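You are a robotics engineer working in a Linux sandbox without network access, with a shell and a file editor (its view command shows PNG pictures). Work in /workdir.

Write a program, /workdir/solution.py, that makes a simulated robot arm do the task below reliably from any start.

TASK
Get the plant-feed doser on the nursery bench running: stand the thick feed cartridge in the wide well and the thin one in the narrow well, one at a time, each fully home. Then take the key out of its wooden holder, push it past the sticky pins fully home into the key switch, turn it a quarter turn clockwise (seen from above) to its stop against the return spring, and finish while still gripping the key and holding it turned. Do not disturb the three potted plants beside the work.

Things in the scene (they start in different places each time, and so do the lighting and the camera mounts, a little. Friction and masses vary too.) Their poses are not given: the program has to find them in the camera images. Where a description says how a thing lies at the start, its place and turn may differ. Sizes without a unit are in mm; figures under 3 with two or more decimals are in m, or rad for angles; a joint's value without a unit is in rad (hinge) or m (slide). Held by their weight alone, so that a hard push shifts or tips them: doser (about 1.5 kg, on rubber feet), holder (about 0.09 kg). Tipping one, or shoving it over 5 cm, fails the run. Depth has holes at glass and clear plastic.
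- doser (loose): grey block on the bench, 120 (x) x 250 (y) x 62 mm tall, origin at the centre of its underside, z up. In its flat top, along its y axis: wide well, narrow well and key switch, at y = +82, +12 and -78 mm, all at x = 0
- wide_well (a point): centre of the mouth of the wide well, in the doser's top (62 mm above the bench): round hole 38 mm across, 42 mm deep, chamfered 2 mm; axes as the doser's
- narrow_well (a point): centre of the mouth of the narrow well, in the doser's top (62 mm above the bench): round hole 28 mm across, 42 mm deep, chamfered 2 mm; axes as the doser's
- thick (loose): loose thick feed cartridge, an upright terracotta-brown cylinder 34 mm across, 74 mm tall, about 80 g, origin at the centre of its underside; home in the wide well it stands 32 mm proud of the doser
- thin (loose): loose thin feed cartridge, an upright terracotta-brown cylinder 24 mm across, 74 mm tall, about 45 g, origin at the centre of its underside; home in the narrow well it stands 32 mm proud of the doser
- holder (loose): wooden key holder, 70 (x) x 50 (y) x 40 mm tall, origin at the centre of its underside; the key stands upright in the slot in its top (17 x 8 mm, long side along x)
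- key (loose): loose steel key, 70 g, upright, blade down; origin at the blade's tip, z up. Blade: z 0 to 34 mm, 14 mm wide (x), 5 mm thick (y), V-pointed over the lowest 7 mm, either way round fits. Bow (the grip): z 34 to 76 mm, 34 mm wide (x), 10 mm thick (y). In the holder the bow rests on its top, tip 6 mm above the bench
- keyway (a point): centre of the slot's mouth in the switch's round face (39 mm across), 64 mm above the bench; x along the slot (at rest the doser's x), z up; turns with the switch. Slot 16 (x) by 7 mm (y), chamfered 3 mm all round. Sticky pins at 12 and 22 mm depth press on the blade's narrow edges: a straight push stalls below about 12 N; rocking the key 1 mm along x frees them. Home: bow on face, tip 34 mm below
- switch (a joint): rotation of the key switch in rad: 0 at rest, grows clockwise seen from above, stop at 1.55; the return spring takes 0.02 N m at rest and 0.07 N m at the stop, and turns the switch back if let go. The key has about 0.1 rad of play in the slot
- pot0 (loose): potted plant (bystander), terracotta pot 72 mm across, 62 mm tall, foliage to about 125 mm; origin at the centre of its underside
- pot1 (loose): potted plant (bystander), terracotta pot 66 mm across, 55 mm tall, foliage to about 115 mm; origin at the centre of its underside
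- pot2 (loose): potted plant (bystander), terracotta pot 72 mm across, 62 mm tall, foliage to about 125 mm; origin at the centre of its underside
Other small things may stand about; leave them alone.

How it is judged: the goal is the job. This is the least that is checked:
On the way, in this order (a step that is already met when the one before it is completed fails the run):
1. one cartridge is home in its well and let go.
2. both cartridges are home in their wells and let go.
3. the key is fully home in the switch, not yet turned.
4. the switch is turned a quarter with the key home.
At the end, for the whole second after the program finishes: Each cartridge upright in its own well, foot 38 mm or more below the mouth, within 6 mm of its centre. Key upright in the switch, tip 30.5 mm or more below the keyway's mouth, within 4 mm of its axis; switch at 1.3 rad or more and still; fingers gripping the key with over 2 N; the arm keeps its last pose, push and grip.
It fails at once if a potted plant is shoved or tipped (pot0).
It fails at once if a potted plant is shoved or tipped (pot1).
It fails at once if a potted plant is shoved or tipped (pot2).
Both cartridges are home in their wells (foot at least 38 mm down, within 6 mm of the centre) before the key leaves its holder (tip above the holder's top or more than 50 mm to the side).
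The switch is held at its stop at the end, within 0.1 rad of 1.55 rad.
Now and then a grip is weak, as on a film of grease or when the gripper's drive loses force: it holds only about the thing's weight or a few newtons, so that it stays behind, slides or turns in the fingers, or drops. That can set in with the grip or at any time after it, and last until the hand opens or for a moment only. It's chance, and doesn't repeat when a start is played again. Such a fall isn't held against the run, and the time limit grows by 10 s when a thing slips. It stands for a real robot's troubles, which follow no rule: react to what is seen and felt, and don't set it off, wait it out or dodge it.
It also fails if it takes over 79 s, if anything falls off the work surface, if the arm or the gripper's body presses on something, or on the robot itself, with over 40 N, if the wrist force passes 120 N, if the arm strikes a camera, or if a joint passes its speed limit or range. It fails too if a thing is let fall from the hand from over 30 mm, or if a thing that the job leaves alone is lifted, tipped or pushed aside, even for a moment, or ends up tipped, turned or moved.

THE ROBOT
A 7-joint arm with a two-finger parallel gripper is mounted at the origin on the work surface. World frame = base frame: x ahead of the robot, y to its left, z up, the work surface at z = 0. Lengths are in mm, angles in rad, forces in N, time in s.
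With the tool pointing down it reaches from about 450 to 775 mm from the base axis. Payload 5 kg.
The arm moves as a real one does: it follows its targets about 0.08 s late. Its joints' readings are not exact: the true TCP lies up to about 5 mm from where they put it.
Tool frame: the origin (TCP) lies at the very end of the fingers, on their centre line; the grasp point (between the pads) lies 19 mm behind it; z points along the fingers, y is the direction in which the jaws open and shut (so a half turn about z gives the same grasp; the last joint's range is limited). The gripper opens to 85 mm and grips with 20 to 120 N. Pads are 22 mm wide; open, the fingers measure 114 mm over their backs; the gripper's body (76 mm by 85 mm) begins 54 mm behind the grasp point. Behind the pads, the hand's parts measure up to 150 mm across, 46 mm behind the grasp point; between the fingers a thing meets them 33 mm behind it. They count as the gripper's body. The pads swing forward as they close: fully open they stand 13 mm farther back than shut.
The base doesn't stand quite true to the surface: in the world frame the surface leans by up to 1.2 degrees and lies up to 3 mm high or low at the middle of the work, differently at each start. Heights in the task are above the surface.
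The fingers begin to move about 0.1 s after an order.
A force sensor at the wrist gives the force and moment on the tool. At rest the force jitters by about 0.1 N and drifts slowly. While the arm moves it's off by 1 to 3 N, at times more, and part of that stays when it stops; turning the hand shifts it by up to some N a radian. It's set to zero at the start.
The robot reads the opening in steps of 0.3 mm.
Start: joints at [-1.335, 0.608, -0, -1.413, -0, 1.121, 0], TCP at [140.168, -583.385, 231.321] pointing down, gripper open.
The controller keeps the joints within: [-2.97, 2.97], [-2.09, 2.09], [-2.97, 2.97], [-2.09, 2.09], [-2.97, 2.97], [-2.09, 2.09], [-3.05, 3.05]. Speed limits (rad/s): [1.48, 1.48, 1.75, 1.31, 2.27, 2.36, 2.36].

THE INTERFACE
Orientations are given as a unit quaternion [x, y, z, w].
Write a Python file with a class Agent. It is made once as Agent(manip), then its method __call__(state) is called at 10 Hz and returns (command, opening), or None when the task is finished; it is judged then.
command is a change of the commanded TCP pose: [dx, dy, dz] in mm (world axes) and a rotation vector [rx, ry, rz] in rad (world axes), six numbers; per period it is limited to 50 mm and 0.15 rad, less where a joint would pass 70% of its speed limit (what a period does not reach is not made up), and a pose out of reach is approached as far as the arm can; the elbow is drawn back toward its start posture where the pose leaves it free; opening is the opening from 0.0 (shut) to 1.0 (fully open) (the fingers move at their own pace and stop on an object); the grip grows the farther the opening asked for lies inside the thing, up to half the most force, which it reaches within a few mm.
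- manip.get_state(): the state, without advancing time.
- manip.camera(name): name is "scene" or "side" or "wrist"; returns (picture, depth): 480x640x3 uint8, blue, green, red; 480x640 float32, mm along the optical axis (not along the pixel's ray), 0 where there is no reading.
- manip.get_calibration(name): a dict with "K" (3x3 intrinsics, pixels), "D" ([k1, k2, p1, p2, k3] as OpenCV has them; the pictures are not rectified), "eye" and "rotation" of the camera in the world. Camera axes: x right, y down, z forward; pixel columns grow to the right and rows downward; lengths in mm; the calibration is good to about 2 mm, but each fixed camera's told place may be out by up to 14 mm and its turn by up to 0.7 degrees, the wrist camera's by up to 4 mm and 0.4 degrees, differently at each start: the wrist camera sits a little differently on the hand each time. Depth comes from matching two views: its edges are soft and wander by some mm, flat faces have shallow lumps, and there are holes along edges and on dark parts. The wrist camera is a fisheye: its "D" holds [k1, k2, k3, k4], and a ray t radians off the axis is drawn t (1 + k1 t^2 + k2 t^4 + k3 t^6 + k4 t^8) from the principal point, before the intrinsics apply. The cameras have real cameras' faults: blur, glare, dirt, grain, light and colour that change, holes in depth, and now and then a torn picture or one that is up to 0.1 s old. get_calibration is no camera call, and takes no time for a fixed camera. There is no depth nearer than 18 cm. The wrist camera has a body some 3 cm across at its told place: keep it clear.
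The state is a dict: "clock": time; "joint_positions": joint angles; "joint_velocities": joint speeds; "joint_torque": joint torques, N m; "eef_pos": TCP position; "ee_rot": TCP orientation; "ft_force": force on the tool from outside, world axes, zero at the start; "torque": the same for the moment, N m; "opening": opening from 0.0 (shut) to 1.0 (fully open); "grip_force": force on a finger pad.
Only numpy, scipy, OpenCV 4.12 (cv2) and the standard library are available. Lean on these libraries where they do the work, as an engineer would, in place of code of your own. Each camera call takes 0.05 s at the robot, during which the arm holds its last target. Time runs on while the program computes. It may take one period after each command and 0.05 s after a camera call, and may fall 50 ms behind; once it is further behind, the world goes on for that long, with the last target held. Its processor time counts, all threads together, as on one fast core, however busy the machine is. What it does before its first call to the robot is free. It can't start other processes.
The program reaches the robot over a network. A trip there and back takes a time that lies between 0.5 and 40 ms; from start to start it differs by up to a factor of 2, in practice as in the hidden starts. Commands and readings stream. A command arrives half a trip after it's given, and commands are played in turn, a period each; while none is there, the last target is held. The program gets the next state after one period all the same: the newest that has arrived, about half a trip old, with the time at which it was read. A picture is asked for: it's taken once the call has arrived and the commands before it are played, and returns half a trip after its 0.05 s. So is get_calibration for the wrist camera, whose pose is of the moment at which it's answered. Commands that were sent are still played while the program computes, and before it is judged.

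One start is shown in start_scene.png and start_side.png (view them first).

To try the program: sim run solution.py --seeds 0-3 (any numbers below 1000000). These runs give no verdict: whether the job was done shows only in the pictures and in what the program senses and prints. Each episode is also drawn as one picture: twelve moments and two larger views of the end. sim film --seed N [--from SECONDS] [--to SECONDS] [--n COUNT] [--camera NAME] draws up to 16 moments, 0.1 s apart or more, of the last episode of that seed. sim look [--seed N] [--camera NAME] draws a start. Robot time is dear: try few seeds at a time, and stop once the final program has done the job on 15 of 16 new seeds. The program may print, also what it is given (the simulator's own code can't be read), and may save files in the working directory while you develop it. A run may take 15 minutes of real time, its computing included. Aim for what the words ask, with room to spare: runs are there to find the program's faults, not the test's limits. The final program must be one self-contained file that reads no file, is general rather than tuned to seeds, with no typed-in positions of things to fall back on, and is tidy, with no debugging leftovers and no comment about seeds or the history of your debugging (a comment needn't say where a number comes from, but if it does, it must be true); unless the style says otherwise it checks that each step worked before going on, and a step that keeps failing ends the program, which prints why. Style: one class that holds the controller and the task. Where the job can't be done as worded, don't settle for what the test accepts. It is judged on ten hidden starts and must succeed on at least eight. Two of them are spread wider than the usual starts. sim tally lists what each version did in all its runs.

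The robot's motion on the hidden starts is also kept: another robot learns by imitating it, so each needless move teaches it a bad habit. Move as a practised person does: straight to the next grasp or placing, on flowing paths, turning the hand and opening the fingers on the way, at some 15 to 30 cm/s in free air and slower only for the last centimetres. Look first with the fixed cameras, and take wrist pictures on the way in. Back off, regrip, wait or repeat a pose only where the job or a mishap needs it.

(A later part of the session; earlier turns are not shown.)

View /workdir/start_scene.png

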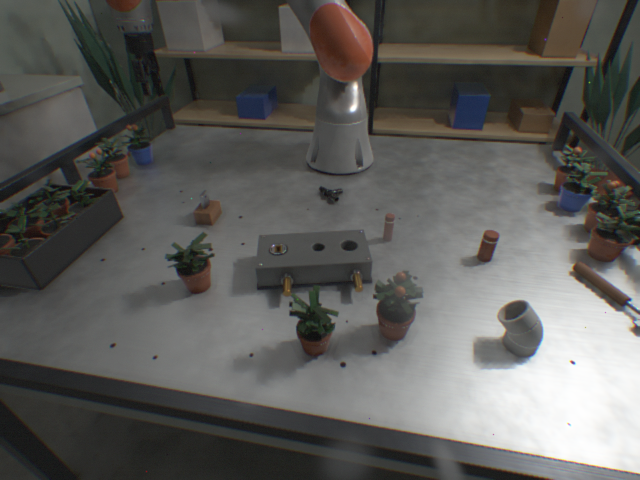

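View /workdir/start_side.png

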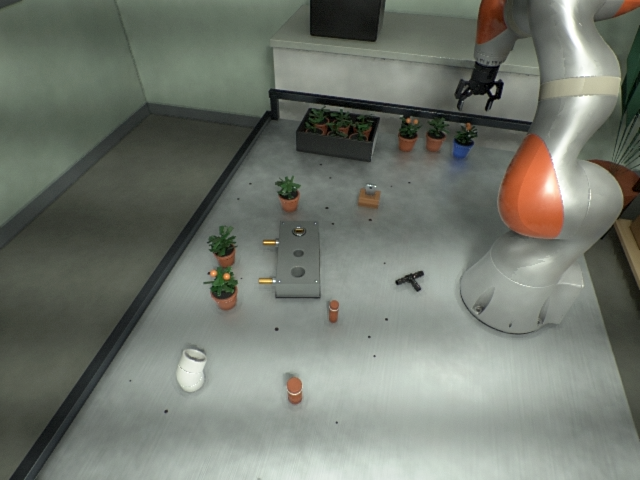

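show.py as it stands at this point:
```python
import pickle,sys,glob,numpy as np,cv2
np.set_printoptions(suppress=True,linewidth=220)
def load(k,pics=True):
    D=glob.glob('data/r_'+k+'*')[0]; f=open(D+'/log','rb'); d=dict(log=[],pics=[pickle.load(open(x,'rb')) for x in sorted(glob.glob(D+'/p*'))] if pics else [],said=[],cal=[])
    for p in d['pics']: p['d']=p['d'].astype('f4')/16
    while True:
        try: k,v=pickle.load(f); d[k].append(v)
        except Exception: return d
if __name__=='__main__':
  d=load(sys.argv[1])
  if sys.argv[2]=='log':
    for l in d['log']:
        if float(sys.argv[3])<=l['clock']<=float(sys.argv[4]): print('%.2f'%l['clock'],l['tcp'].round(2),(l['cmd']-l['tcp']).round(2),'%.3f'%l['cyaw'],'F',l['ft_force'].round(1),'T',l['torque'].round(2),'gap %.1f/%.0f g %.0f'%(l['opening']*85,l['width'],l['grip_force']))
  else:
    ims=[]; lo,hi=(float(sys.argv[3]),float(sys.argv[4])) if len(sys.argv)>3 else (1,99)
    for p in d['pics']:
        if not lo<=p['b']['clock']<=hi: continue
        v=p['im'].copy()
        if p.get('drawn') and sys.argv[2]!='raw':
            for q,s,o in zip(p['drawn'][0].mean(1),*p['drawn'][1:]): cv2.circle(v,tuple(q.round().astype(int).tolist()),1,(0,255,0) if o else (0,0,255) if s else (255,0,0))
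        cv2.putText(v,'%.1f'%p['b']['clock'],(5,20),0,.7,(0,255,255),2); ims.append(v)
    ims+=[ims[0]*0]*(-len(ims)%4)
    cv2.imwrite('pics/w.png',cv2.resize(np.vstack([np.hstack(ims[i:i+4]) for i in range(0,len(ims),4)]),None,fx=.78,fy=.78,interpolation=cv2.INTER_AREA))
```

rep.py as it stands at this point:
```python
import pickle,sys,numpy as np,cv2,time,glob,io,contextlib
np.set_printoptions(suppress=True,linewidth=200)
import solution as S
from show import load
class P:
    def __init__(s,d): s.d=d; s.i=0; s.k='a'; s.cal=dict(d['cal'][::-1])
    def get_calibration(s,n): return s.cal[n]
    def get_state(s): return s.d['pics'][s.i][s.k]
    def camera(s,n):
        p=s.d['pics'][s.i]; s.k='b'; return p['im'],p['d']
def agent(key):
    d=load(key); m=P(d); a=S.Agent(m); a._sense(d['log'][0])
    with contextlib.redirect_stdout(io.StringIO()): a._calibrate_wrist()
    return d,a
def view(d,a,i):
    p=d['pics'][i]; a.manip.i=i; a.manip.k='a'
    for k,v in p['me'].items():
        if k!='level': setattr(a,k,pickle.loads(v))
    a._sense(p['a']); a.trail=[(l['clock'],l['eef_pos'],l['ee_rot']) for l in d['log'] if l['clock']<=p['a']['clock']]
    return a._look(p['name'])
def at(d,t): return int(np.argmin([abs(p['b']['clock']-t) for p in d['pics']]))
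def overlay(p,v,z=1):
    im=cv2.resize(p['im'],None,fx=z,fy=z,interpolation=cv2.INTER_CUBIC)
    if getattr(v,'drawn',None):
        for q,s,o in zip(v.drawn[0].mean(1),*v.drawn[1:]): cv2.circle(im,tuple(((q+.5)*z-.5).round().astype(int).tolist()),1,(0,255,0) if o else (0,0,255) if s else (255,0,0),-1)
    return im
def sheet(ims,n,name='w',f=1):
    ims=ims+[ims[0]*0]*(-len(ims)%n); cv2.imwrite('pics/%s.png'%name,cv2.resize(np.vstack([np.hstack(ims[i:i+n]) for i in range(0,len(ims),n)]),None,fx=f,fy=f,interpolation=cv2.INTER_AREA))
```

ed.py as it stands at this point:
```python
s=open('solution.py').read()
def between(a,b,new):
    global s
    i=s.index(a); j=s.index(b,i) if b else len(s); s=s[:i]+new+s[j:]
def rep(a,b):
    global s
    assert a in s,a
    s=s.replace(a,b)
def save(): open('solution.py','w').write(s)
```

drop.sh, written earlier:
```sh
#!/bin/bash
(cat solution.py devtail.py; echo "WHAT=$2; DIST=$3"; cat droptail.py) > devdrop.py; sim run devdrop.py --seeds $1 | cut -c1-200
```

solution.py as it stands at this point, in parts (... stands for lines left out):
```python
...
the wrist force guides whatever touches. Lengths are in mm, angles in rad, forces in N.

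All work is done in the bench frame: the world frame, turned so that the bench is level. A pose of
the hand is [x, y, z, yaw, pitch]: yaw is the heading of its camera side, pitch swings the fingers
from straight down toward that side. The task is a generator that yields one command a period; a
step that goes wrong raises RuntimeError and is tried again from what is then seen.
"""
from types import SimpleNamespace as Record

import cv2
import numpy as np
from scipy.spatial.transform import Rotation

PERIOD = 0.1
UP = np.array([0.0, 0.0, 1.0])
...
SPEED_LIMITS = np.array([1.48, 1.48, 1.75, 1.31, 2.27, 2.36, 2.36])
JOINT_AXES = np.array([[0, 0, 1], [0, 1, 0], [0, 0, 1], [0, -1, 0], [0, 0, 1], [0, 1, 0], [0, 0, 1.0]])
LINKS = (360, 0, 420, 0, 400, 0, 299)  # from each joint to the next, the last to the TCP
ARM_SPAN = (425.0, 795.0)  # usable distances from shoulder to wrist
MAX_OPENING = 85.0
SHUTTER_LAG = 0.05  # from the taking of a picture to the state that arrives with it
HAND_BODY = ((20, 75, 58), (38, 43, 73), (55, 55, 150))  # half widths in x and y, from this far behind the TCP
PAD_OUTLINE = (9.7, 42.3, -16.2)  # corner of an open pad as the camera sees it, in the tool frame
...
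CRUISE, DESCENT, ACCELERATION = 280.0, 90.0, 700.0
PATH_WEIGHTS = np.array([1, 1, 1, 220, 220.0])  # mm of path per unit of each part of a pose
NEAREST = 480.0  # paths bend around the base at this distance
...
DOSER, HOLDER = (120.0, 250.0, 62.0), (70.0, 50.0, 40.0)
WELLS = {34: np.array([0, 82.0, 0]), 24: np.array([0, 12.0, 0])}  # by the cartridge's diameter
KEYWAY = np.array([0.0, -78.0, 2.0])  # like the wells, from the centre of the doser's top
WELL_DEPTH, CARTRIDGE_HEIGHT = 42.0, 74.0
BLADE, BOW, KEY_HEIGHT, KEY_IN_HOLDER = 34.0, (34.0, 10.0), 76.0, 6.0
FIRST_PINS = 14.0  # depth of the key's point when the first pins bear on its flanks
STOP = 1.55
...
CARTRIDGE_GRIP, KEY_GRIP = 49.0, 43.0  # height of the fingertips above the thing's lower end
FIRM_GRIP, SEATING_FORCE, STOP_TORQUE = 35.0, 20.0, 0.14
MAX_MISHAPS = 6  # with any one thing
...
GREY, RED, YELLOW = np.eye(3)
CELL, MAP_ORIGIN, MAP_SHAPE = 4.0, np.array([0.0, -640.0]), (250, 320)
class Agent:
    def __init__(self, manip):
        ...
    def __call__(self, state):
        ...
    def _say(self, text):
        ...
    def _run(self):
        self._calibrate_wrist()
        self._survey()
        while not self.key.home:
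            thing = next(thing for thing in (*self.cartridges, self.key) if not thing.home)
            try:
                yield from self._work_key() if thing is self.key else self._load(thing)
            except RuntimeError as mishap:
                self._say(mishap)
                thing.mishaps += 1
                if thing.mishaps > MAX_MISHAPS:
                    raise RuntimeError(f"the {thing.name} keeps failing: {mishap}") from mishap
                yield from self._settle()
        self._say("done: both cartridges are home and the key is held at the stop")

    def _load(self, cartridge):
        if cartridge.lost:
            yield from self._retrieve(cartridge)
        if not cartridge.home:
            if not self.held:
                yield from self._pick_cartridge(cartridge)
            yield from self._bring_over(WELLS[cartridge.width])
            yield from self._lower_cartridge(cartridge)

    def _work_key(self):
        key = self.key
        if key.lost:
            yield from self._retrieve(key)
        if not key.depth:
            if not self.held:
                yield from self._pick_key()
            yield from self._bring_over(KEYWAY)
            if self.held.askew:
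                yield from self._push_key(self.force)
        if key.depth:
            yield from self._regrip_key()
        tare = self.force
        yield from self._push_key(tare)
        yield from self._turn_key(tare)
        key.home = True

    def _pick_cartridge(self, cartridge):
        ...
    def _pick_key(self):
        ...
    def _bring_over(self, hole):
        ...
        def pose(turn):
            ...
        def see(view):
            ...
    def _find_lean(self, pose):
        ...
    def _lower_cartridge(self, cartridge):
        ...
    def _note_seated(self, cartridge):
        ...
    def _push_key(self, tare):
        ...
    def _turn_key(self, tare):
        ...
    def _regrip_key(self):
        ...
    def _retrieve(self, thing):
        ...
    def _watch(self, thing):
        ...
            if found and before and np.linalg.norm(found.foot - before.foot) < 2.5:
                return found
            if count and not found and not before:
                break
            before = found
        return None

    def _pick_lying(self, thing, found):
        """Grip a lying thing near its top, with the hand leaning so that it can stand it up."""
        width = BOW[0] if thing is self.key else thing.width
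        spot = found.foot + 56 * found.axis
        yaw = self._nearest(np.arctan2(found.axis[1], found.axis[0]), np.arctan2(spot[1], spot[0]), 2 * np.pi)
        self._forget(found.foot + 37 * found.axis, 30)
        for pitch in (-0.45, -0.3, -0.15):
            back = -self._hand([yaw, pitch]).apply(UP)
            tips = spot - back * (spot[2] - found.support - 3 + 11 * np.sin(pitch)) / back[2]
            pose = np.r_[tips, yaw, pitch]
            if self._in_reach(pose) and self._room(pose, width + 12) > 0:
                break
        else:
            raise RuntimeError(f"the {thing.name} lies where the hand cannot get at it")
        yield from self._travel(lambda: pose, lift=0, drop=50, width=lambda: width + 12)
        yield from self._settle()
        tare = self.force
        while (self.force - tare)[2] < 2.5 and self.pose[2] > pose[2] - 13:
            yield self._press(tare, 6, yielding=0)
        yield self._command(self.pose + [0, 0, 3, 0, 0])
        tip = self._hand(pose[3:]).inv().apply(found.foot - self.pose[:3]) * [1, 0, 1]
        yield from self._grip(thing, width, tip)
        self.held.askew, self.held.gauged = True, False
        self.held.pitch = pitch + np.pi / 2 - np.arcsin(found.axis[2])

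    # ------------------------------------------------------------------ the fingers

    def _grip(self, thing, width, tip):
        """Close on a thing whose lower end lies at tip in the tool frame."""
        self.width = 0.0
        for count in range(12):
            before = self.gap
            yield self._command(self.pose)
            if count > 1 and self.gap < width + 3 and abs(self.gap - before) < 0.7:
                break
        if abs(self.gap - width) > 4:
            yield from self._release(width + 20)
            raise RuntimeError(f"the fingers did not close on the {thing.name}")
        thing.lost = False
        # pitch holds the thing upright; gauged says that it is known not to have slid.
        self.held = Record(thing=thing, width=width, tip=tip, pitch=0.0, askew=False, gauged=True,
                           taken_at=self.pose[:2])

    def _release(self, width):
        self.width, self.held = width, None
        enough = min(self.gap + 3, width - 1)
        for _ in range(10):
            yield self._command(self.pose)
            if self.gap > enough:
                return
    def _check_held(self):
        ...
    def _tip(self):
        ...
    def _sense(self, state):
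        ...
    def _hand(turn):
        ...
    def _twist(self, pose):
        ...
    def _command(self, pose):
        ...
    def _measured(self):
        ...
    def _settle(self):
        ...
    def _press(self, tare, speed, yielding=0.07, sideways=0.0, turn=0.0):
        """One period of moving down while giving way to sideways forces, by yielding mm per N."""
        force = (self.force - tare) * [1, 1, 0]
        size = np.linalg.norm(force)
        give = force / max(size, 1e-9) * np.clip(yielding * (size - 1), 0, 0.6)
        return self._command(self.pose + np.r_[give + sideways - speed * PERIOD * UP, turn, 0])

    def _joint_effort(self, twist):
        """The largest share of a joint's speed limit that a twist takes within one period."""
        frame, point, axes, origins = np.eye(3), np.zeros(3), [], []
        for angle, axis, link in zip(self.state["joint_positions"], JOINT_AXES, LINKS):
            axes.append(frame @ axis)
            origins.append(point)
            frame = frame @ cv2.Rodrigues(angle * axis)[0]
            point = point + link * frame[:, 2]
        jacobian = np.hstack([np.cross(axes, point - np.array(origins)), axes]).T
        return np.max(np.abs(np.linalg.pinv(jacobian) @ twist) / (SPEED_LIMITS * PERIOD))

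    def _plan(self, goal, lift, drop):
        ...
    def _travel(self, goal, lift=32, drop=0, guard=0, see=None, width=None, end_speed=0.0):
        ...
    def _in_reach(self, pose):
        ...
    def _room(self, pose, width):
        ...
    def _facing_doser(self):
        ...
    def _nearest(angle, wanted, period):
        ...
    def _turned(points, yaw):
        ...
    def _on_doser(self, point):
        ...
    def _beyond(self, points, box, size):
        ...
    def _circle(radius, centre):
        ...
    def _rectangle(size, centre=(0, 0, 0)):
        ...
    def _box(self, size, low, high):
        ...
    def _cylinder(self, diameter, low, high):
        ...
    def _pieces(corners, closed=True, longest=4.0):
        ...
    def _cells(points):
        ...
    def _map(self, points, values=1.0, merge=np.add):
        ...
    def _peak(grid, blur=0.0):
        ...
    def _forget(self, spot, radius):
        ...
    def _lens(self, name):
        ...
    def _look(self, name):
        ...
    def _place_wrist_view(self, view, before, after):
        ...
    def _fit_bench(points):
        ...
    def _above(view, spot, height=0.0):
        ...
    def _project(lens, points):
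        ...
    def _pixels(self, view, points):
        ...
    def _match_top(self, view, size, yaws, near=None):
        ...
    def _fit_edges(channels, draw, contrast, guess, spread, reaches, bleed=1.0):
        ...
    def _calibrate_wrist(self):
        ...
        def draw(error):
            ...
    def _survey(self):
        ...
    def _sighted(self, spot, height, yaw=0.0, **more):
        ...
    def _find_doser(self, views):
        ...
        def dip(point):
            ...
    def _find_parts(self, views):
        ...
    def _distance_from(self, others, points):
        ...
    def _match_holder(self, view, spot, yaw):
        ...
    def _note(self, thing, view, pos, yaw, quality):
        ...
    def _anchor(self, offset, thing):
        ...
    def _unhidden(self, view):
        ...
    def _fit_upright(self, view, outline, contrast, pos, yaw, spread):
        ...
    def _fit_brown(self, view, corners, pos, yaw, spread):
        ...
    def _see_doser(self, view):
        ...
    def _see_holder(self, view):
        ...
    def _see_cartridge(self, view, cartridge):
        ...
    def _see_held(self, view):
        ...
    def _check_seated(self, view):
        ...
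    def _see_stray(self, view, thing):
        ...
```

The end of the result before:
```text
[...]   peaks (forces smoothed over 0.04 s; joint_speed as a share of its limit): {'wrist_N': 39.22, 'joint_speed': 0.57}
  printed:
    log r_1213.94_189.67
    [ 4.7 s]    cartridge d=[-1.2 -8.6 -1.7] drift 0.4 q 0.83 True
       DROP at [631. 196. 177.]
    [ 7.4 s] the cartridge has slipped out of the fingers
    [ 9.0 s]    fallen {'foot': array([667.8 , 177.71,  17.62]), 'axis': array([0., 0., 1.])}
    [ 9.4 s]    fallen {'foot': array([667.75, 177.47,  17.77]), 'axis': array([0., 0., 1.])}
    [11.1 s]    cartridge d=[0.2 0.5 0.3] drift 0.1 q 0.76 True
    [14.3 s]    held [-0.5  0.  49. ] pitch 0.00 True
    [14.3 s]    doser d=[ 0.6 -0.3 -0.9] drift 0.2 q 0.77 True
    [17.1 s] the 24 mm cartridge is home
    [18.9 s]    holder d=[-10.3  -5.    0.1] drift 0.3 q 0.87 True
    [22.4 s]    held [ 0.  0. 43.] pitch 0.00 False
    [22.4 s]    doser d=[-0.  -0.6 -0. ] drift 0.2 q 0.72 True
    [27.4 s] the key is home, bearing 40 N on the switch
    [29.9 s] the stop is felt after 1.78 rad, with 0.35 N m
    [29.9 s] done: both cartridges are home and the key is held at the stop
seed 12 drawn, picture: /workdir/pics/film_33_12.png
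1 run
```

```bash
cd /workdir && python3 show.py 1213.94 log 19.5 28 | cut -c1-150 | awk 'NR<12 || NR>50'; ./drop.sh 12 34 85
```

```text
19.50 [ 571.46 -287.32   85.55] [ -0.81  -0.31 -17.19] 0.031 F [ 0.4 -0.8  1.2] T [ 0.02  0.03 -0.02] gap 30.2/30 g 0
19.60 [ 570.81 -287.62   77.13] [ -0.16  -0.01 -17.77] 0.031 F [ 0.6 -0.4  0.2] T [ 0.04  0.05 -0.02] gap 30.2/30 g 0
19.70 [ 570.7  -287.63   68.13] [ -0.04  -0.   -16.27] 0.031 F [ 0.3 -0.5  0.1] T [ 0.03  0.03 -0.03] gap 30.2/30 g 0
19.80 [ 570.64 -287.63   59.34] [  0.02  -0.   -12.59] 0.031 F [ 0.5 -1.  -0.4] T [ 0.03  0.03 -0.01] gap 30.2/30 g 0
19.90 [ 570.6  -287.61   52.01] [ 0.06 -0.02 -6.73] 0.031 F [ 0.4 -0.4 -0.4] T [ 0.05  0.04 -0.02] gap 30.2/30 g 0
20.00 [ 570.56 -287.59   47.15] [ 0.1  -0.05 -1.87] 0.031 F [ 0.4 -0.3 -0.6] T [ 0.03  0.03 -0.01] gap 30.2/0 g 0
20.10 [ 570.58 -287.6    45.44] [ 0.08 -0.03 -0.16] 0.031 F [ 0.4 -0.2 -0. ] T [ 0.04  0.02 -0.02] gap 30.2/0 g 0
20.20 [ 570.63 -287.62   45.26] [ 0.03 -0.02  0.01] 0.031 F [ 0.5 -0.5  0.2] T [ 0.04  0.02 -0.02] gap 20.5/0 g 0
20.30 [ 570.72 -287.7    45.39] [-0.06  0.06 -0.11] 0.031 F [ 0.4 -0.6  2.8] T [ 0.01  0.02 -0.02] gap 8.9/0 g 61
20.40 [ 570.73 -287.69   45.38] [-0.07  0.05  6.89] 0.031 F [ 0.2 -0.6  3. ] T [ 0.01  0.07 -0.03] gap 8.9/0 g 61
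20.50 [ 570.53 -287.58   46.39] [ 0.13 -0.06 19.89] 0.031 F [ 0.8 -0.2 -2.2] T [ 0.03  0.04 -0.01] gap 8.9/0 g 60
24.58 [626.59  21.84  95.17] [-0.53  0.13 -1.57] -0.260 F [-1.3  0.2  3.2] T [ 0.2   0.52 -0.02] gap 8.6/0 g 65
24.68 [626.33  21.94  94.46] [-0.27  0.04 -1.66] -0.260 F [ 0.6 -0.5  2.7] T [ 0.06 -0.04 -0.01] gap 8.6/0 g 65
24.78 [626.25  21.95  93.7 ] [-0.17  0.03 -1.7 ] -0.260 F [ 1.4 -0.4  2.2] T [-0.01 -0.25 -0.01] gap 8.6/0 g 65
24.88 [626.24  21.95  92.9 ] [-0.16  0.03 -1.7 ] -0.260 F [ 1.4 -0.5  2.1] T [-0.01 -0.25 -0.02] gap 8.6/0 g 65
24.98 [626.25  21.96  92.1 ] [-0.17  0.01 -1.69] -0.260 F [ 1.3 -0.5  1.8] T [-0.01 -0.25 -0.02] gap 8.6/0 g 65
25.08 [626.25  21.96  91.29] [-0.17  0.02 -1.69] -0.260 F [ 1.1 -0.7  1.8] T [-0.01 -0.24 -0.02] gap 8.6/0 g 65
25.18 [626.26  21.96  90.5 ] [-0.18  0.01 -1.7 ] -0.260 F [ 1.3 -0.5  1.7] T [-0.   -0.24 -0.02] gap 8.6/0 g 65
25.28 [626.24  21.96  89.69] [-0.16  0.02 -1.68] -0.260 F [ 1.2 -0.6  1.8] T [ 0.   -0.24 -0.01] gap 8.6/0 g 65
25.38 [626.28  21.96  88.94] [-0.2   0.02 -1.73] -0.260 F [ 0.8 -0.7  5.1] T [-0.01 -0.17 -0.01] gap 8.6/0 g 65
25.48 [626.38  21.96  88.29] [-0.3   0.02 -1.89] -0.260 F [ 0.3 -0.7  9.9] T [-0.01 -0.04 -0.02] gap 8.6/0 g 66
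25.58 [626.41  22.    87.55] [-0.33 -0.03 -1.95] -0.260 F [0.6 0.1 8.5] T [ 0.12 -0.09 -0.01] gap 8.6/0 g 66
25.68 [626.39  22.01  86.69] [-0.31 -0.03 -1.89] -0.260 F [0.7 0.1 6.4] T [ 0.12 -0.18 -0.01] gap 8.6/0 g 66
25.78 [626.36  22.    85.84] [-0.28 -0.03 -1.83] -0.260 F [ 0.8 -0.1  4.7] T [ 0.1  -0.24 -0.02] gap 8.6/0 g 65
25.88 [626.33  21.98  84.98] [-0.25  0.   -1.78] -0.260 F [ 1.  -0.2  3.4] T [ 0.03 -0.3  -0.  ] gap 8.6/0 g 65
25.98 [626.3   21.97  84.14] [-0.22  0.   -1.74] -0.260 F [ 1.3 -0.3  2.7] T [ 0.02 -0.34 -0.02] gap 8.6/0 g 65
26.08 [626.27  21.96  83.29] [-0.18  0.01 -1.69] -0.260 F [ 1.5 -0.4  1.5] T [-0.02 -0.39 -0.02] gap 8.6/0 g 65
26.18 [626.28  21.95  82.48] [-0.17  0.02 -1.68] -0.260 F [ 1.5 -0.5  2. ] T [-0.02 -0.37 -0.02] gap 8.6/0 g 65
26.28 [626.29  21.95  81.69] [-0.18  0.03 -1.68] -0.260 F [ 1.4 -0.7  1.9] T [-0.02 -0.36 -0.02] gap 8.6/0 g 65
26.38 [626.28  21.96  80.87] [-0.17  0.02 -1.67] -0.260 F [ 1.3 -0.6  1.7] T [-0.01 -0.35 -0.01] gap 8.6/0 g 65
26.48 [626.29  21.95  80.08] [-0.17  0.02 -1.68] -0.260 F [ 1.4 -0.7  1.6] T [-0.01 -0.35 -0.03] gap 8.6/0 g 65
26.58 [626.35  21.96  79.45] [-0.3   0.01 -1.44] -0.260 F [-1.7 -0.7 14.4] T [-0.09  0.25 -0.02] gap 8.6/0 g 67
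26.68 [626.48  21.95  79.19] [ 0.03 -0.23 -1.01] -0.260 F [-5.5 -0.8 28.1] T [-0.13  1.08 -0.04] gap 8.6/0 g 69
26.78 [626.57  21.91  79.11] [-1.27  0.   -0.59] -0.260 F [-7.4 -0.3 32.3] T [-0.03  1.5  -0.02] gap 8.6/0 g 69
26.88 [626.61  21.88  79.18] [-2.43  0.28 -0.49] -0.260 F [-5.9  0.5 28.3] T [ 0.2   1.27 -0.03] gap 8.6/0 g 69
26.98 [626.05  22.03  79.34] [-1.74  0.14 -0.94] -0.260 F [ 2.9 -0.1 16.9] T [ 0.04 -0.81 -0.01] gap 8.6/0 g 67
27.08 [625.56  22.1   79.4 ] [-0.81  0.03 -1.8 ] -0.260 F [ 7.6 -1.  12.9] T [-0.19 -1.99 -0.01] gap 8.6/0 g 66
27.18 [625.68  22.08  79.25] [ 0.09 -0.21 -1.7 ] -0.260 F [ 4.6 -1.3 22.7] T [-0.27 -1.32  0.  ] gap 8.6/0 g 68
27.28 [626.03  21.98  79.  ] [ 0.41 -0.38 -0.96] -0.260 F [-2.6 -1.3 37.1] T [-0.28  0.34 -0.02] gap 8.6/0 g 70
27.38 [626.51  21.88  79.  ] [-0.54 -0.25 -0.65] -0.300 F [-7.8  0.5 38.6] T [ 0.1   1.64 -0.03] gap 8.6/0 g 70
27.48 [626.67  21.89  79.12] [-1.15 -0.07 -0.48] -0.380 F [-7.5  2.8 31.4] T [0.66 1.6  0.01] gap 8.6/0 g 69
27.58 [626.47  21.94  79.26] [-1.14  0.03 -0.4 ] -0.495 F [-3.3  2.5 22.9] T [0.67 0.47 0.02] gap 8.6/0 g 68
27.68 [626.21  22.    79.38] [-0.87 -0.02 -0.39] -0.610 F [ 0.5  1.  16.4] T [ 0.28 -0.38  0.04] gap 8.6/0 g 67
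27.78 [626.03  21.95  79.45] [-0.64  0.03 -0.37] -0.725 F [ 1.9 -0.4 12.5] T [-0.13 -0.66  0.04] gap 8.6/0 g 67
27.88 [626.    21.94  79.51] [-0.57  0.02 -0.37] -0.840 F [ 1.6 -1.4 10.4] T [-0.17 -0.78  0.03] gap 8.6/0 g 66
27.98 [625.99  21.91  79.54] [-0.51  0.   -0.34] -0.955 F [ 1.8 -1.5  9.6] T [-0.33 -0.71  0.04] gap 8.6/0 g 66
seed 12: ran (19.02 s, 0.41 s of it while the program computed)
  peaks (forces smoothed over 0.04 s; joint_speed as a share of its limit): {'wrist_N': 8.59, 'joint_speed': 0.63}
  printed:
    log r_1213.94_189.67
    [ 4.7 s]    cartridge d=[-1.2 -8.5 -1.8] drift 0.4 q 0.80 True
       DROP at [609. 208. 176.]
    [ 7.4 s] the cartridge has slipped out of the fingers
    [ 9.0 s]    fallen None
    [ 9.4 s]    fallen None
    [10.6 s]    fallen {'foot': array([885.12,  78.35,  13.06]), 'axis': array([-0.92,  0.39,  0.  ]), 'support': np.float64(-2.85)}
    [10.9 s]    fallen {'foot': array([886.05,  78.17,  13.  ]), 'axis': array([-0.92,  0.38,  0.  ]), 'support': np.float64(-2.82)}
    [10.9 s] the cartridge lies on its side
    [10.9 s] the cartridge lies where the hand cannot get at it
    [12.6 s]    fallen {'foot': array([882.03,  73.89,  13.26]), 'axis': array([-0.92,  0.38,  0.  ]), 'support': np.float64(-2.9)}
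    [13.0 s]    fallen {'foot': array([882.5 ,  74.09,  13.35]), 'axis': array([-0.93,  0.38,  0.  ]), 'support': np.float64(-2.87)}
    [13.0 s] the cartridge lies on its side
    [13.0 s] the cartridge lies where the hand cannot get at it
    [13.8 s]    fallen {'foot': array([882.01,  73.75,  13.21]), 'axis': array([-0.92,  0.39,  0.  ]), 'support': np.float64(-2.93)}
    [14.2 s]    fallen {'foot': array([881.88,  74.06,  13.15]), 'axis': array([-0.93,  0.38,  0.  ]), 'support': np.float64(-2.91)}
    [14.2 s] the cartridge lies on its side
    [14.2 s] the cartridge lies where the hand cannot get at it
    [14.9 s]    fallen {'foot': array([881.75,  73.9 ,  13.12]), 'axis': array([-0.92,  0.38,  0.  ]), 'support': np.float64(-2.9)}
    [15.3 s]    fallen {'foot': array([881.68,  74.04,  13.19]), 'axis': array([-0.93,  0.38,  0.  ]), 'support': np.float64(-2.89)}
    [15.3 s] the cartridge lies on its side
    [15.3 s] the cartridge lies where the hand cannot get at it
    [16.1 s]    fallen {'foot': array([881.72,  73.83,  13.16]), 'axis': array([-0.92,  0.39,  0.  ]), 'support': np.float64(-2.89)}
    [16.5 s]    fallen {'foot': array([882.08,  73.79,  13.03]), 'axis': array([-0.92,  0.38,  0.  ]), 'support': np.float64(-2.88)}
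    [16.5 s] the cartridge lies on its side
    [16.5 s] the cartridge lies where the hand cannot get at it
    [17.3 s]    fallen {'foot': array([882.63,  73.77,  13.17]), 'axis': array([-0.93,  0.38,  0.  ]), 'support': np.float64(-2.88)}
    [17.6 s]    fallen {'foot': array([882.15,  74.02,  13.26]), 'axis': array([-0.93,  0.37,  0.  ]), 'support': np.float64(-2.9)}
    [17.6 s] the cartridge lies on its side
    [17.6 s] the cartridge lies where the hand cannot get at it
    [17.6 s] giving up: the cartridge keeps failing: the cartridge lies where the hand cannot get at it
seed 12 drawn, picture: /workdir/pics/film_34_12.png
1 run
```

View /workdir/pics/film_33_12.png

```bash
cd /workdir && ./drop.sh 15 24 20
```

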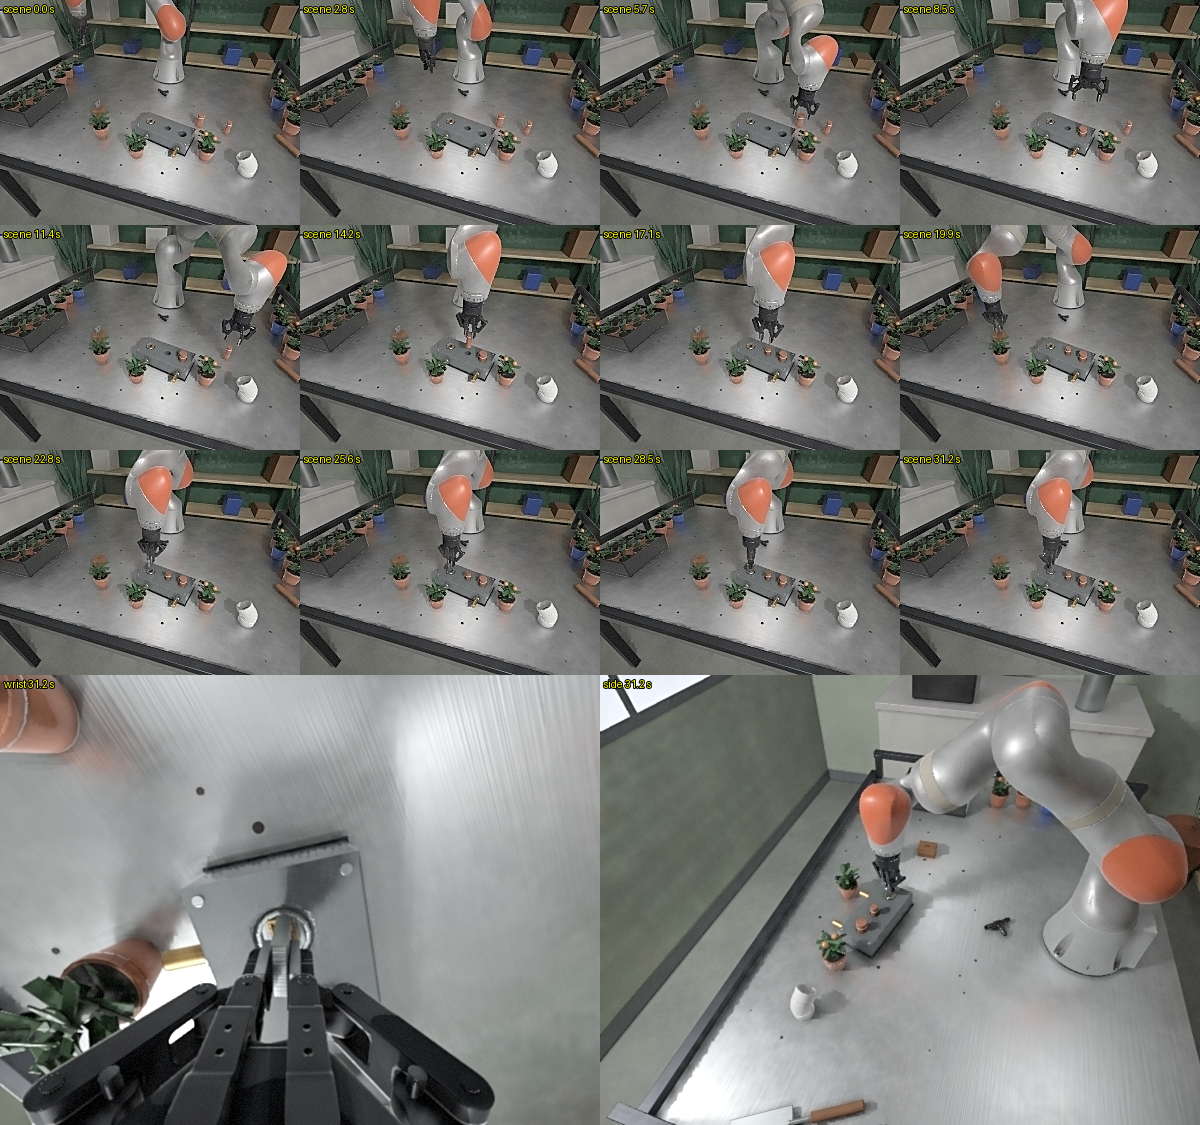

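```text
seed 15: ran (23.83 s, 0.45 s of it while the program computed)
  peaks (forces smoothed over 0.04 s; joint_speed as a share of its limit): {'wrist_N': 14.41, 'joint_speed': 0.38}
  printed:
    log r_1213.94_139.68
    [ 4.9 s]    cartridge d=[ 2.6 -7.4 -5.7] drift 0.1 q 0.91 False
    [ 5.1 s]    cartridge d=[-0.1  0.  -6. ] drift 1.3 q 0.94 True
    [ 8.2 s]    held [ 0.5  0.  49. ] pitch -0.00 True
    [ 8.2 s]    doser d=[ 4.4 -0.6  1. ] drift 0.1 q 0.90 True
    [11.0 s] the 34 mm cartridge is home
    [12.1 s]    cartridge d=[-1.5  1.3 -1.1] drift 0.5 q 0.92 True
       DROP at [537. 174. 136.]
    [14.5 s] the cartridge has slipped out of the fingers
    [16.0 s]    fallen {'foot': array([553.3 ,  96.9 ,  10.26]), 'axis': array([ 0.99, -0.14, -0.  ]), 'support': np.float64(-1.09)}
    [16.4 s]    fallen {'foot': array([553.6 ,  96.27,  10.1 ]), 'axis': array([ 0.99, -0.13, -0.  ]), 'support': np.float64(-1.08)}
    [16.4 s] the cartridge lies on its side
    [16.4 s] the cartridge lies where the hand cannot get at it
    [17.4 s]    fallen {'foot': array([554.33,  97.48,  10.31]), 'axis': array([ 0.99, -0.14, -0.  ]), 'support': np.float64(-1.01)}
    [17.8 s]    fallen {'foot': array([554.77,  97.14,  10.39]), 'axis': array([ 0.99, -0.13, -0.  ]), 'support': np.float64(-1.02)}
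    [17.8 s] the cartridge lies on its side
    [17.8 s] the cartridge lies where the hand cannot get at it
    [18.6 s]    fallen {'foot': array([554.23,  97.77,  10.27]), 'axis': array([ 0.99, -0.14, -0.  ]), 'support': np.float64(-1.02)}
    [19.0 s]    fallen {'foot': array([554.53,  97.34,  10.38]), 'axis': array([ 0.99, -0.13, -0.  ]), 'support': np.float64(-1.02)}
    [19.0 s] the cartridge lies on its side
    [19.0 s] the cartridge lies where the hand cannot get at it
    [19.8 s]    fallen {'foot': array([554.79,  97.38,  10.25]), 'axis': array([ 0.99, -0.14, -0.  ]), 'support': np.float64(-1.0)}
    [20.1 s]    fallen {'foot': array([554.22,  97.28,  10.49]), 'axis': array([ 0.99, -0.13, -0.  ]), 'support': np.float64(-0.98)}
    [20.1 s] the cartridge lies on its side
    [20.1 s] the cartridge lies where the hand cannot get at it
    [20.9 s]    fallen {'foot': array([554.6 ,  97.45,  10.25]), 'axis': array([ 0.99, -0.14, -0.  ]), 'support': np.float64(-1.02)}
    [21.3 s]    fallen {'foot': array([554.62,  97.06,  10.45]), 'axis': array([ 0.99, -0.13, -0.  ]), 'support': np.float64(-0.99)}
    [21.3 s] the cartridge lies on its side
    [21.3 s] the cartridge lies where the hand cannot get at it
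    [22.1 s]    fallen {'foot': array([553.95,  97.62,  10.29]), 'axis': array([ 0.99, -0.14, -0.  ]), 'support': np.float64(-0.98)}
    [22.4 s]    fallen {'foot': array([554.23,  97.37,  10.27]), 'axis': array([ 0.99, -0.13, -0.  ]), 'support': np.float64(-0.97)}
    [22.4 s] the cartridge lies on its side
    [22.4 s] the cartridge lies where the hand cannot get at it
    [22.4 s] giving up: the cartridge keeps failing: the cartridge lies where the hand cannot get at it
seed 15 drawn, picture: /workdir/pics/film_35_15.png
1 run
```

View /workdir/pics/film_35_15.png

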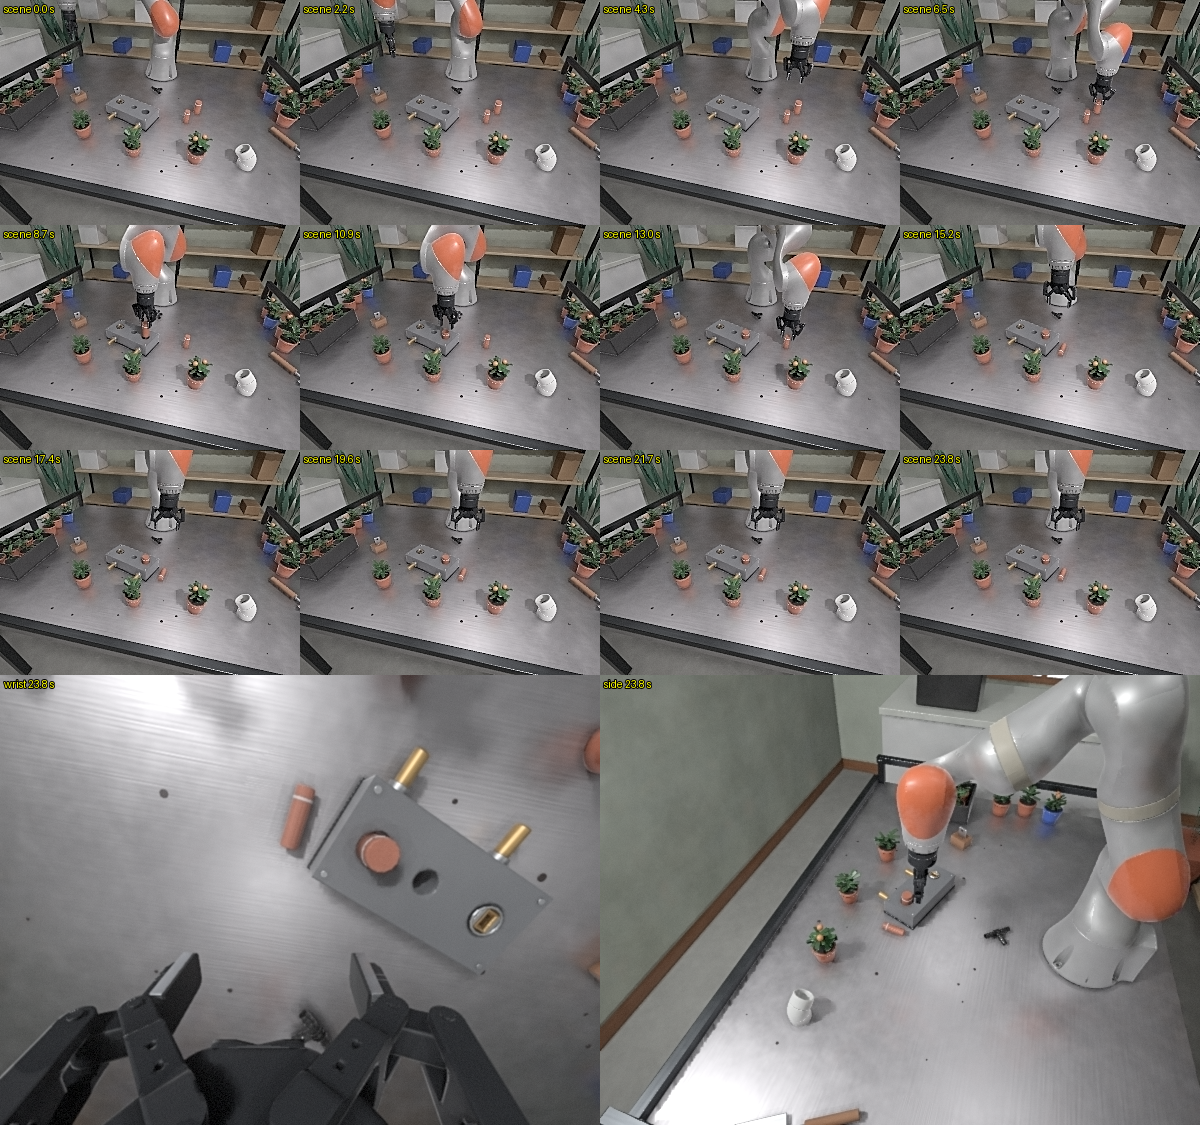

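```bash
cd /workdir && ./drop.sh 12 24 16; ./drop.sh 13 "'key'" 30
```

```text
seed 12: ran (25.32 s, 0.35 s of it while the program computed)
  peaks (forces smoothed over 0.04 s; joint_speed as a share of its limit): {'wrist_N': 13.62, 'joint_speed': 0.57}
  printed:
    log r_1213.94_189.67
    [ 4.7 s]    cartridge d=[-1.1 -8.7 -8.5] drift 0.4 q 0.91 False
    [ 4.9 s]    cartridge d=[-0.6 -0.1 -2.6] drift 1.6 q 0.83 False
    [ 5.0 s]    cartridge d=[-0.   0.5 -1.9] drift 4.2 q 0.82 True
    [ 7.8 s]    held [ 0.3  0.  49. ] pitch -0.00 True
    [ 7.8 s]    doser d=[ 1.1 -0.2  0.1] drift 0.1 q 0.81 True
    [10.7 s] the 34 mm cartridge is home
    [12.0 s]    cartridge d=[-0.5  0.4  0.4] drift 0.0 q 0.74 True
    [13.7 s] the cartridge has slipped out of the fingers
    [14.6 s]    cartridge d=[ 0.9 -0.3  0. ] drift 0.2 q 0.76 True
       DROP at [548. 370. 113.]
    [16.7 s] the cartridge has slipped out of the fingers
    [18.4 s]    fallen {'foot': array([602.1 , 332.16,   8.56]), 'axis': array([ 0.84,  0.54, -0.  ]), 'support': np.float64(-2.67)}
    [18.8 s]    fallen {'foot': array([602.51, 332.37,   8.56]), 'axis': array([ 0.84,  0.54, -0.  ]), 'support': np.float64(-2.67)}
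    [18.8 s] the cartridge lies on its side
    [18.8 s] the cartridge lies where the hand cannot get at it
    [20.1 s]    fallen {'foot': array([602.71, 333.67,   8.85]), 'axis': array([ 0.84,  0.54, -0.  ]), 'support': np.float64(-2.69)}
    [20.5 s]    fallen {'foot': array([601.56, 333.84,   8.76]), 'axis': array([ 0.85,  0.52, -0.  ]), 'support': np.float64(-2.67)}
    [20.5 s] the cartridge lies on its side
    [20.5 s] the cartridge lies where the hand cannot get at it
    [21.2 s]    fallen {'foot': array([602.15, 333.61,   8.68]), 'axis': array([ 0.85,  0.53, -0.  ]), 'support': np.float64(-2.66)}
    [21.6 s]    fallen {'foot': array([601.98, 333.63,   8.66]), 'axis': array([ 0.85,  0.53, -0.  ]), 'support': np.float64(-2.66)}
    [21.6 s] the cartridge lies on its side
    [21.6 s] the cartridge lies where the hand cannot get at it
    [22.4 s]    fallen {'foot': array([601.94, 333.58,   8.77]), 'axis': array([ 0.85,  0.53, -0.  ]), 'support': np.float64(-2.68)}
    [22.8 s]    fallen {'foot': array([602.08, 333.61,   8.79]), 'axis': array([ 0.85,  0.53, -0.  ]), 'support': np.float64(-2.66)}
    [22.8 s] the cartridge lies on its side
    [22.8 s] the cartridge lies where the hand cannot get at it
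    [23.6 s]    fallen {'foot': array([601.73, 333.23,   8.74]), 'axis': array([ 0.84,  0.54, -0.  ]), 'support': np.float64(-2.66)}
    [23.9 s]    fallen {'foot': array([601.66, 333.21,   8.77]), 'axis': array([ 0.85,  0.53, -0.  ]), 'support': np.float64(-2.66)}
    [23.9 s] the cartridge lies on its side
    [23.9 s] the cartridge lies where the hand cannot get at it
    [23.9 s] giving up: the cartridge keeps failing: the cartridge lies where the hand cannot get at it
seed 12 drawn, picture: /workdir/pics/film_36_12.png
1 run
seed 13: ran (46.39 s, 0.39 s of it while the program computed)
  peaks (forces smoothed over 0.04 s; joint_speed as a share of its limit): {'wrist_N': 32.23, 'joint_speed': 0.7}
  printed:
    log r_1243.74_175.74
    [ 5.1 s]    cartridge d=[ 4.  -4.8  3.3] drift 0.6 q 0.82 True
    [ 7.8 s]    held [-0.6  0.  49. ] pitch -0.00 True
    [ 7.8 s]    doser d=[ 7.8 -2.8 -0.9] drift 0.7 q 0.94 True
    [10.7 s] the 34 mm cartridge is home
    [11.9 s]    cartridge d=[-4.9  3.9  4.1] drift 0.2 q 0.80 True
    [15.0 s]    held [ 0.3  0.  49. ] pitch -0.00 True
    [15.0 s]    doser d=[-0.3 -0.   3.5] drift 0.2 q 0.87 True
    [17.9 s] the 24 mm cartridge is home
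    [20.1 s]    holder d=[-3.8 -3.9 -4.2] drift 0.1 q 0.81 False
    [20.2 s]    holder d=[-0.1 -0.3 -4.4] drift 1.8 q 0.79 True
       DROP at [ 469. -292.  158.]
    [22.8 s] the key has slipped out of the fingers
    [24.2 s]    fallen {'foot': array([ 488.45, -210.25,   14.31]), 'axis': array([0.27, 0.96, 0.  ]), 'support': np.float64(9.31)}
    [24.6 s]    fallen {'foot': array([ 488.56, -210.09,   14.3 ]), 'axis': array([0.26, 0.97, 0.  ]), 'support': np.float64(9.3)}
    [24.6 s] the key lies on its side
    [32.7 s]    doser d=[-0.9 -0.8 -5.8] drift 0.3 q 0.72 False
    [32.9 s]    doser d=[-0.   0.2 -2.3] drift 0.5 q 0.74 True
    [42.5 s] the key is home, bearing 24 N on the switch
    [45.1 s] the stop is felt after 1.81 rad, with 0.25 N m
    [45.1 s] done: both cartridges are home and the key is held at the stop
seed 13 drawn, picture: /workdir/pics/film_37_13.png
1 run
```

```bash
cd /workdir && cat > t9.py <<'EOF'
from rep import *
import sys
for key in sys.argv[1:]:
    d,a=agent(key); i=len(d['pics'])-1; v=view(d,a,i); th=[c for c in a.cartridges if not c.home][0]; f=a._see_stray(v,th); UP=S.UP
    spot=f.foot+56*f.axis; yaw=np.arctan2(f.axis[1],f.axis[0])
    for pitch in (-.45,-.3,-.15,0,.15,.3):
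        back=-a._hand([yaw,pitch]).apply(UP); tips=spot-back*(spot[2]-f.support-3-11*abs(np.sin(pitch)))/back[2]; pose=np.r_[tips,yaw,pitch]
        print(pitch,pose.round(1),a._in_reach(pose),a._room(pose,th.width+12))
EOF
python3 t9.py 1213.94_189 1213.94_139
```

View /workdir/pics/film_37_13.png

```text
-0.45 [647.6 362.1   5.2   0.6  -0.4] False -11.38061176322309
-0.3 [647.7 362.2   3.6   0.6  -0.3] False -17.994140695397228
-0.15 [648.2 362.5   2.    0.6  -0.2] True -13.695942324740486
0 [649.1 363.1   0.4   0.6   0. ] True -6.5810996583284105
0.15 [650.  363.6   2.    0.6   0.2] True -5.394768820216953
0.3 [650.4 363.9   3.6   0.6   0.3] True -2.6628909384765045
-0.45 [608.1  90.4   6.8  -0.1  -0.4] True -6.842404018665221
-0.3 [608.2  90.4   5.3  -0.1  -0.3] True -5.953562266363676
-0.15 [608.8  90.3   3.7  -0.1  -0.2] True -5.3216614386569745
0 [609.8  90.2   2.   -0.1   0. ] True -4.91895401644225
0.15 [610.8  90.1   3.7  -0.1   0.2] True -3.66798893112221
0.3 [611.3  90.    5.3  -0.1   0.3] True -4.648678210122561
```

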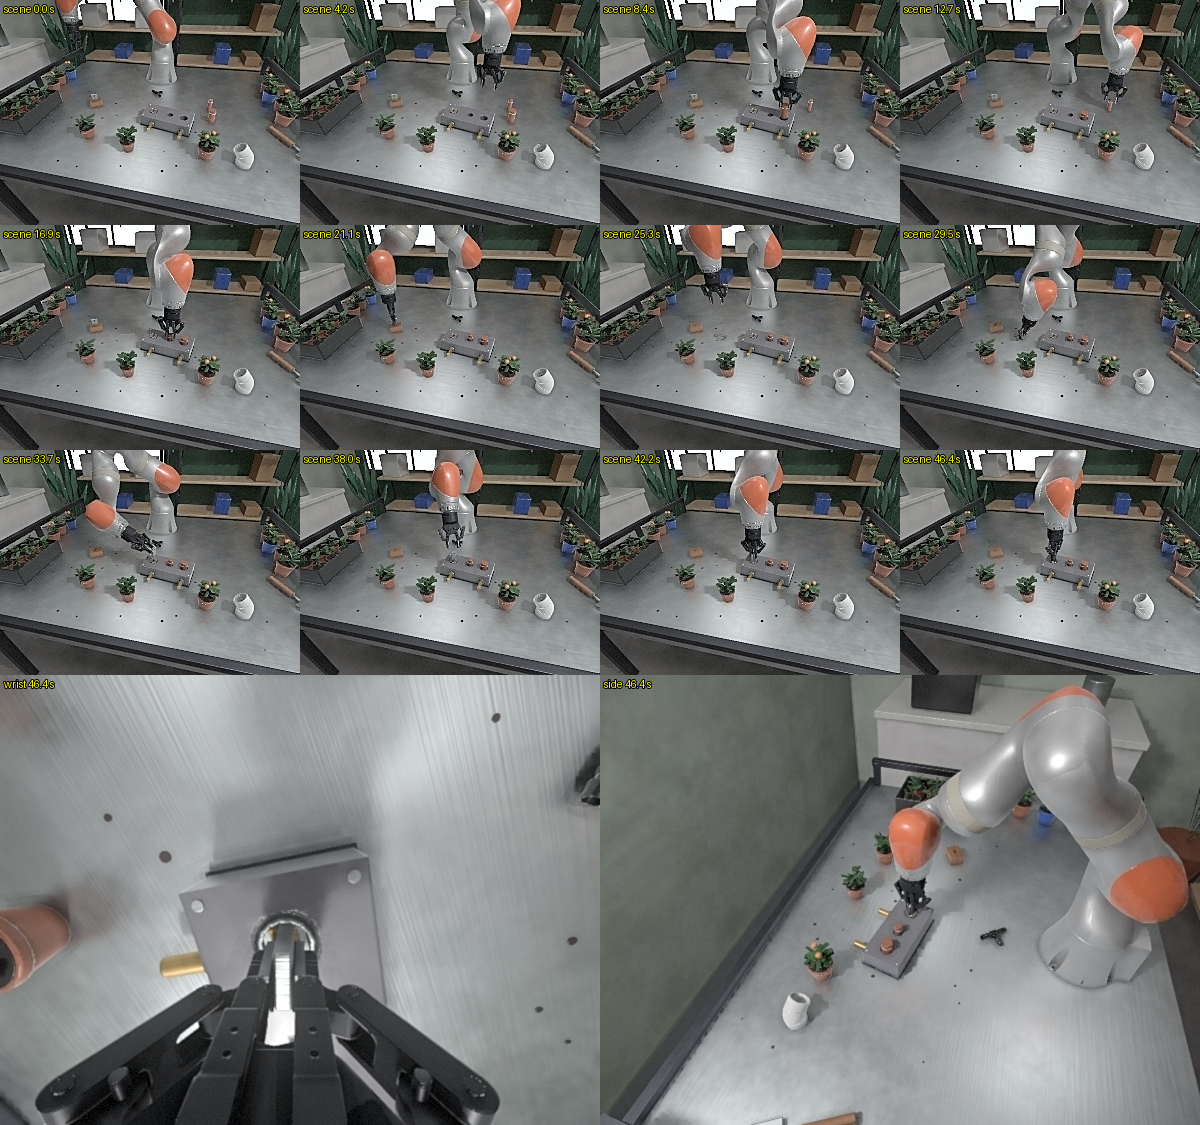

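```bash
cd /workdir && cat > e2.py <<'EOF'
from ed import *
between("    def _pick_lying","    # ------------------------------------------------------------------ the fingers",
'''    def _pick_lying(self, thing, found):
        """Grip a lying thing near its top, with the hand leaning so that it can stand it up.

        Where there is no room to lean, the thing is first moved to open bench.
        """
        self._forget(found.foot + 37 * found.axis, 30)
        leaning = self._find_hold(thing, found, [56], [-0.45, -0.3])
        hold = leaning or self._find_hold(thing, found, [56] if thing is self.key else [56, 37, 16], [0, 0.3])
        if not hold:
            raise RuntimeError(f"the {thing.name} lies where the hand cannot get at it")
        yield from self._travel(lambda: hold.pose, lift=0, drop=50, width=lambda: hold.width + 12)
        if leaning or thing is self.key:
            yield from self._touch_down(13)
            yield self._command(self.pose + [0, 0, 3, 0, 0])
        tip = self._hand(self.pose[3:]).inv().apply(found.foot - self.pose[:3]) * [1, 0, 1]
        yield from self._grip(thing, hold.width, tip)
        self.held.askew, self.held.gauged = True, False
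        self.held.pitch = self.pose[4] + np.pi / 2 - np.arcsin(found.axis[2])
        if not leaning:
            yield from self._lay_in_the_open(thing, self.pose[2] - found.support)

    def _find_hold(self, thing, found, spots, pitches):
        """The first hold that is in reach and clear, at one of the spots along a lying thing."""
        width = BOW[0] if thing is self.key else thing.width
        yaw = self._nearest(np.arctan2(*found.axis[1::-1]), np.arctan2(*found.foot[1::-1]), 2 * np.pi)
        for pitch, along in product(pitches, spots):
            spot, ahead = found.foot + along * found.axis, self._hand([yaw, pitch]).apply(UP)
            pose = np.r_[spot + ahead * (found.support + 8 - spot[2]) / ahead[2], yaw, pitch]
            if self._in_reach(pose) and self._room(pose, width + 12) > -2:
                return Record(pose=pose, width=width)
        return None

    def _lay_in_the_open(self, thing, height):
        """Put a lying thing down again where the bench is free, across the line to the base."""
        side = np.pi / 2 * np.sign(self.pose[3] - np.arctan2(self.pose[1], self.pose[0]))
        poses = np.array([[*self._turned([radius, 0, self.bench_z + height + 4], bearing), bearing + side, self.pose[4]]
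                          for radius, bearing in product((490, 550, 610), np.linspace(-0.8, 0.8, 17))])
        free = np.minimum(self._distance_from(self.obstacles, poses), 130)
        place = poses[np.argmax(free - 0.05 * np.linalg.norm(poses[:, :2] - self.pose[:2], axis=1))]
        yield from self._travel(lambda: place, lift=70, drop=30)
        yield from self._touch_down(9)
        yield from self._release(self.held.width + 14)
        thing.pos, thing.lost = self.pose[:3], True

''')
rep('''    def _joint_effort(''','''    def _touch_down(self, farthest):
        yield from self._settle()
        tare, lowest = self.force, self.pose[2] - farthest
        while (self.force - tare)[2] < 2.5 and self.pose[2] > lowest:
            yield self._press(tare, 6, yielding=0)

    def _joint_effort(''')
rep("from types import","from itertools import product\nfrom types import")
rep('''        if cartridge.lost:
            yield from self._retrieve(cartridge)
        if not cartridge.home:
            if not self.held:
                yield from self._pick_cartridge(cartridge)
            yield from self._bring_over(WELLS[cartridge.width])
            yield from self._lower_cartridge(cartridge)
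''','''        if not self.held:
            yield from self._pick_cartridge(cartridge)
        yield from self._bring_over(WELLS[cartridge.width])
        yield from self._lower_cartridge(cartridge)
''')
rep('''        if key.lost:
            yield from self._retrieve(key)
''','')
rep('''                yield from self._work_key() if thing is self.key else self._load(thing)
''','''                if thing.lost:
                    yield from self._retrieve(thing)
                elif thing is self.key:
                    yield from self._work_key()
                else:
                    yield from self._load(thing)
''')
rep('''        thing.pos, thing.lost = self.pose[:3], True

''','''        thing.pos, thing.lost = self.pose[:3], True
        raise RuntimeError(f"the {thing.name} lay in a tight spot, and is tried again on open bench")

''')
save()
EOF
python3 e2.py; ./drop.sh 15 24 20
```

```text
seed 15: ran (40.49 s, 1.27 s of it while the program computed)
  peaks (forces smoothed over 0.04 s; joint_speed as a share of its limit): {'wrist_N': 12.69, 'joint_speed': 0.7}
  printed:
    log r_1213.94_139.68
    [ 4.8 s]    cartridge d=[ 2.6 -7.4 -5.7] drift 0.1 q 0.94 False
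    [ 5.0 s]    cartridge d=[-0.1 -0.  -6. ] drift 1.2 q 0.94 True
    [ 8.2 s]    held [ 0.6  0.  49. ] pitch -0.00 False
    [ 8.2 s]    doser d=[ 4.4 -0.6  1.1] drift 0.1 q 0.91 True
    [13.1 s] the 34 mm cartridge is home
    [14.2 s]    cartridge d=[-1.5  1.2 -1.2] drift 0.6 q 0.95 True
       DROP at [537. 174. 136.]
    [16.6 s] the cartridge has slipped out of the fingers
    [18.1 s]    fallen {'foot': array([553.71,  98.42,  10.13]), 'axis': array([ 0.98,  0.2 , -0.  ]), 'support': np.float64(-1.15)}
    [18.5 s]    fallen {'foot': array([553.47,  98.33,  10.14]), 'axis': array([ 0.98,  0.21, -0.  ]), 'support': np.float64(-1.14)}
    [18.5 s] the cartridge lies on its side
    [28.0 s] the wrist camera does not find what the hand is going for
    [30.0 s] the wrist camera does not find what the hand is going for
    [32.1 s] the wrist camera does not find what the hand is going for
    [34.3 s] the wrist camera does not find what the hand is going for
    [36.7 s] the wrist camera does not find what the hand is going for
    [39.2 s] the wrist camera does not find what the hand is going for
    [39.2 s] giving up: the cartridge keeps failing: the wrist camera does not find what the hand is going for
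seed 15 drawn, picture: /workdir/pics/film_38_15.png
1 run
```

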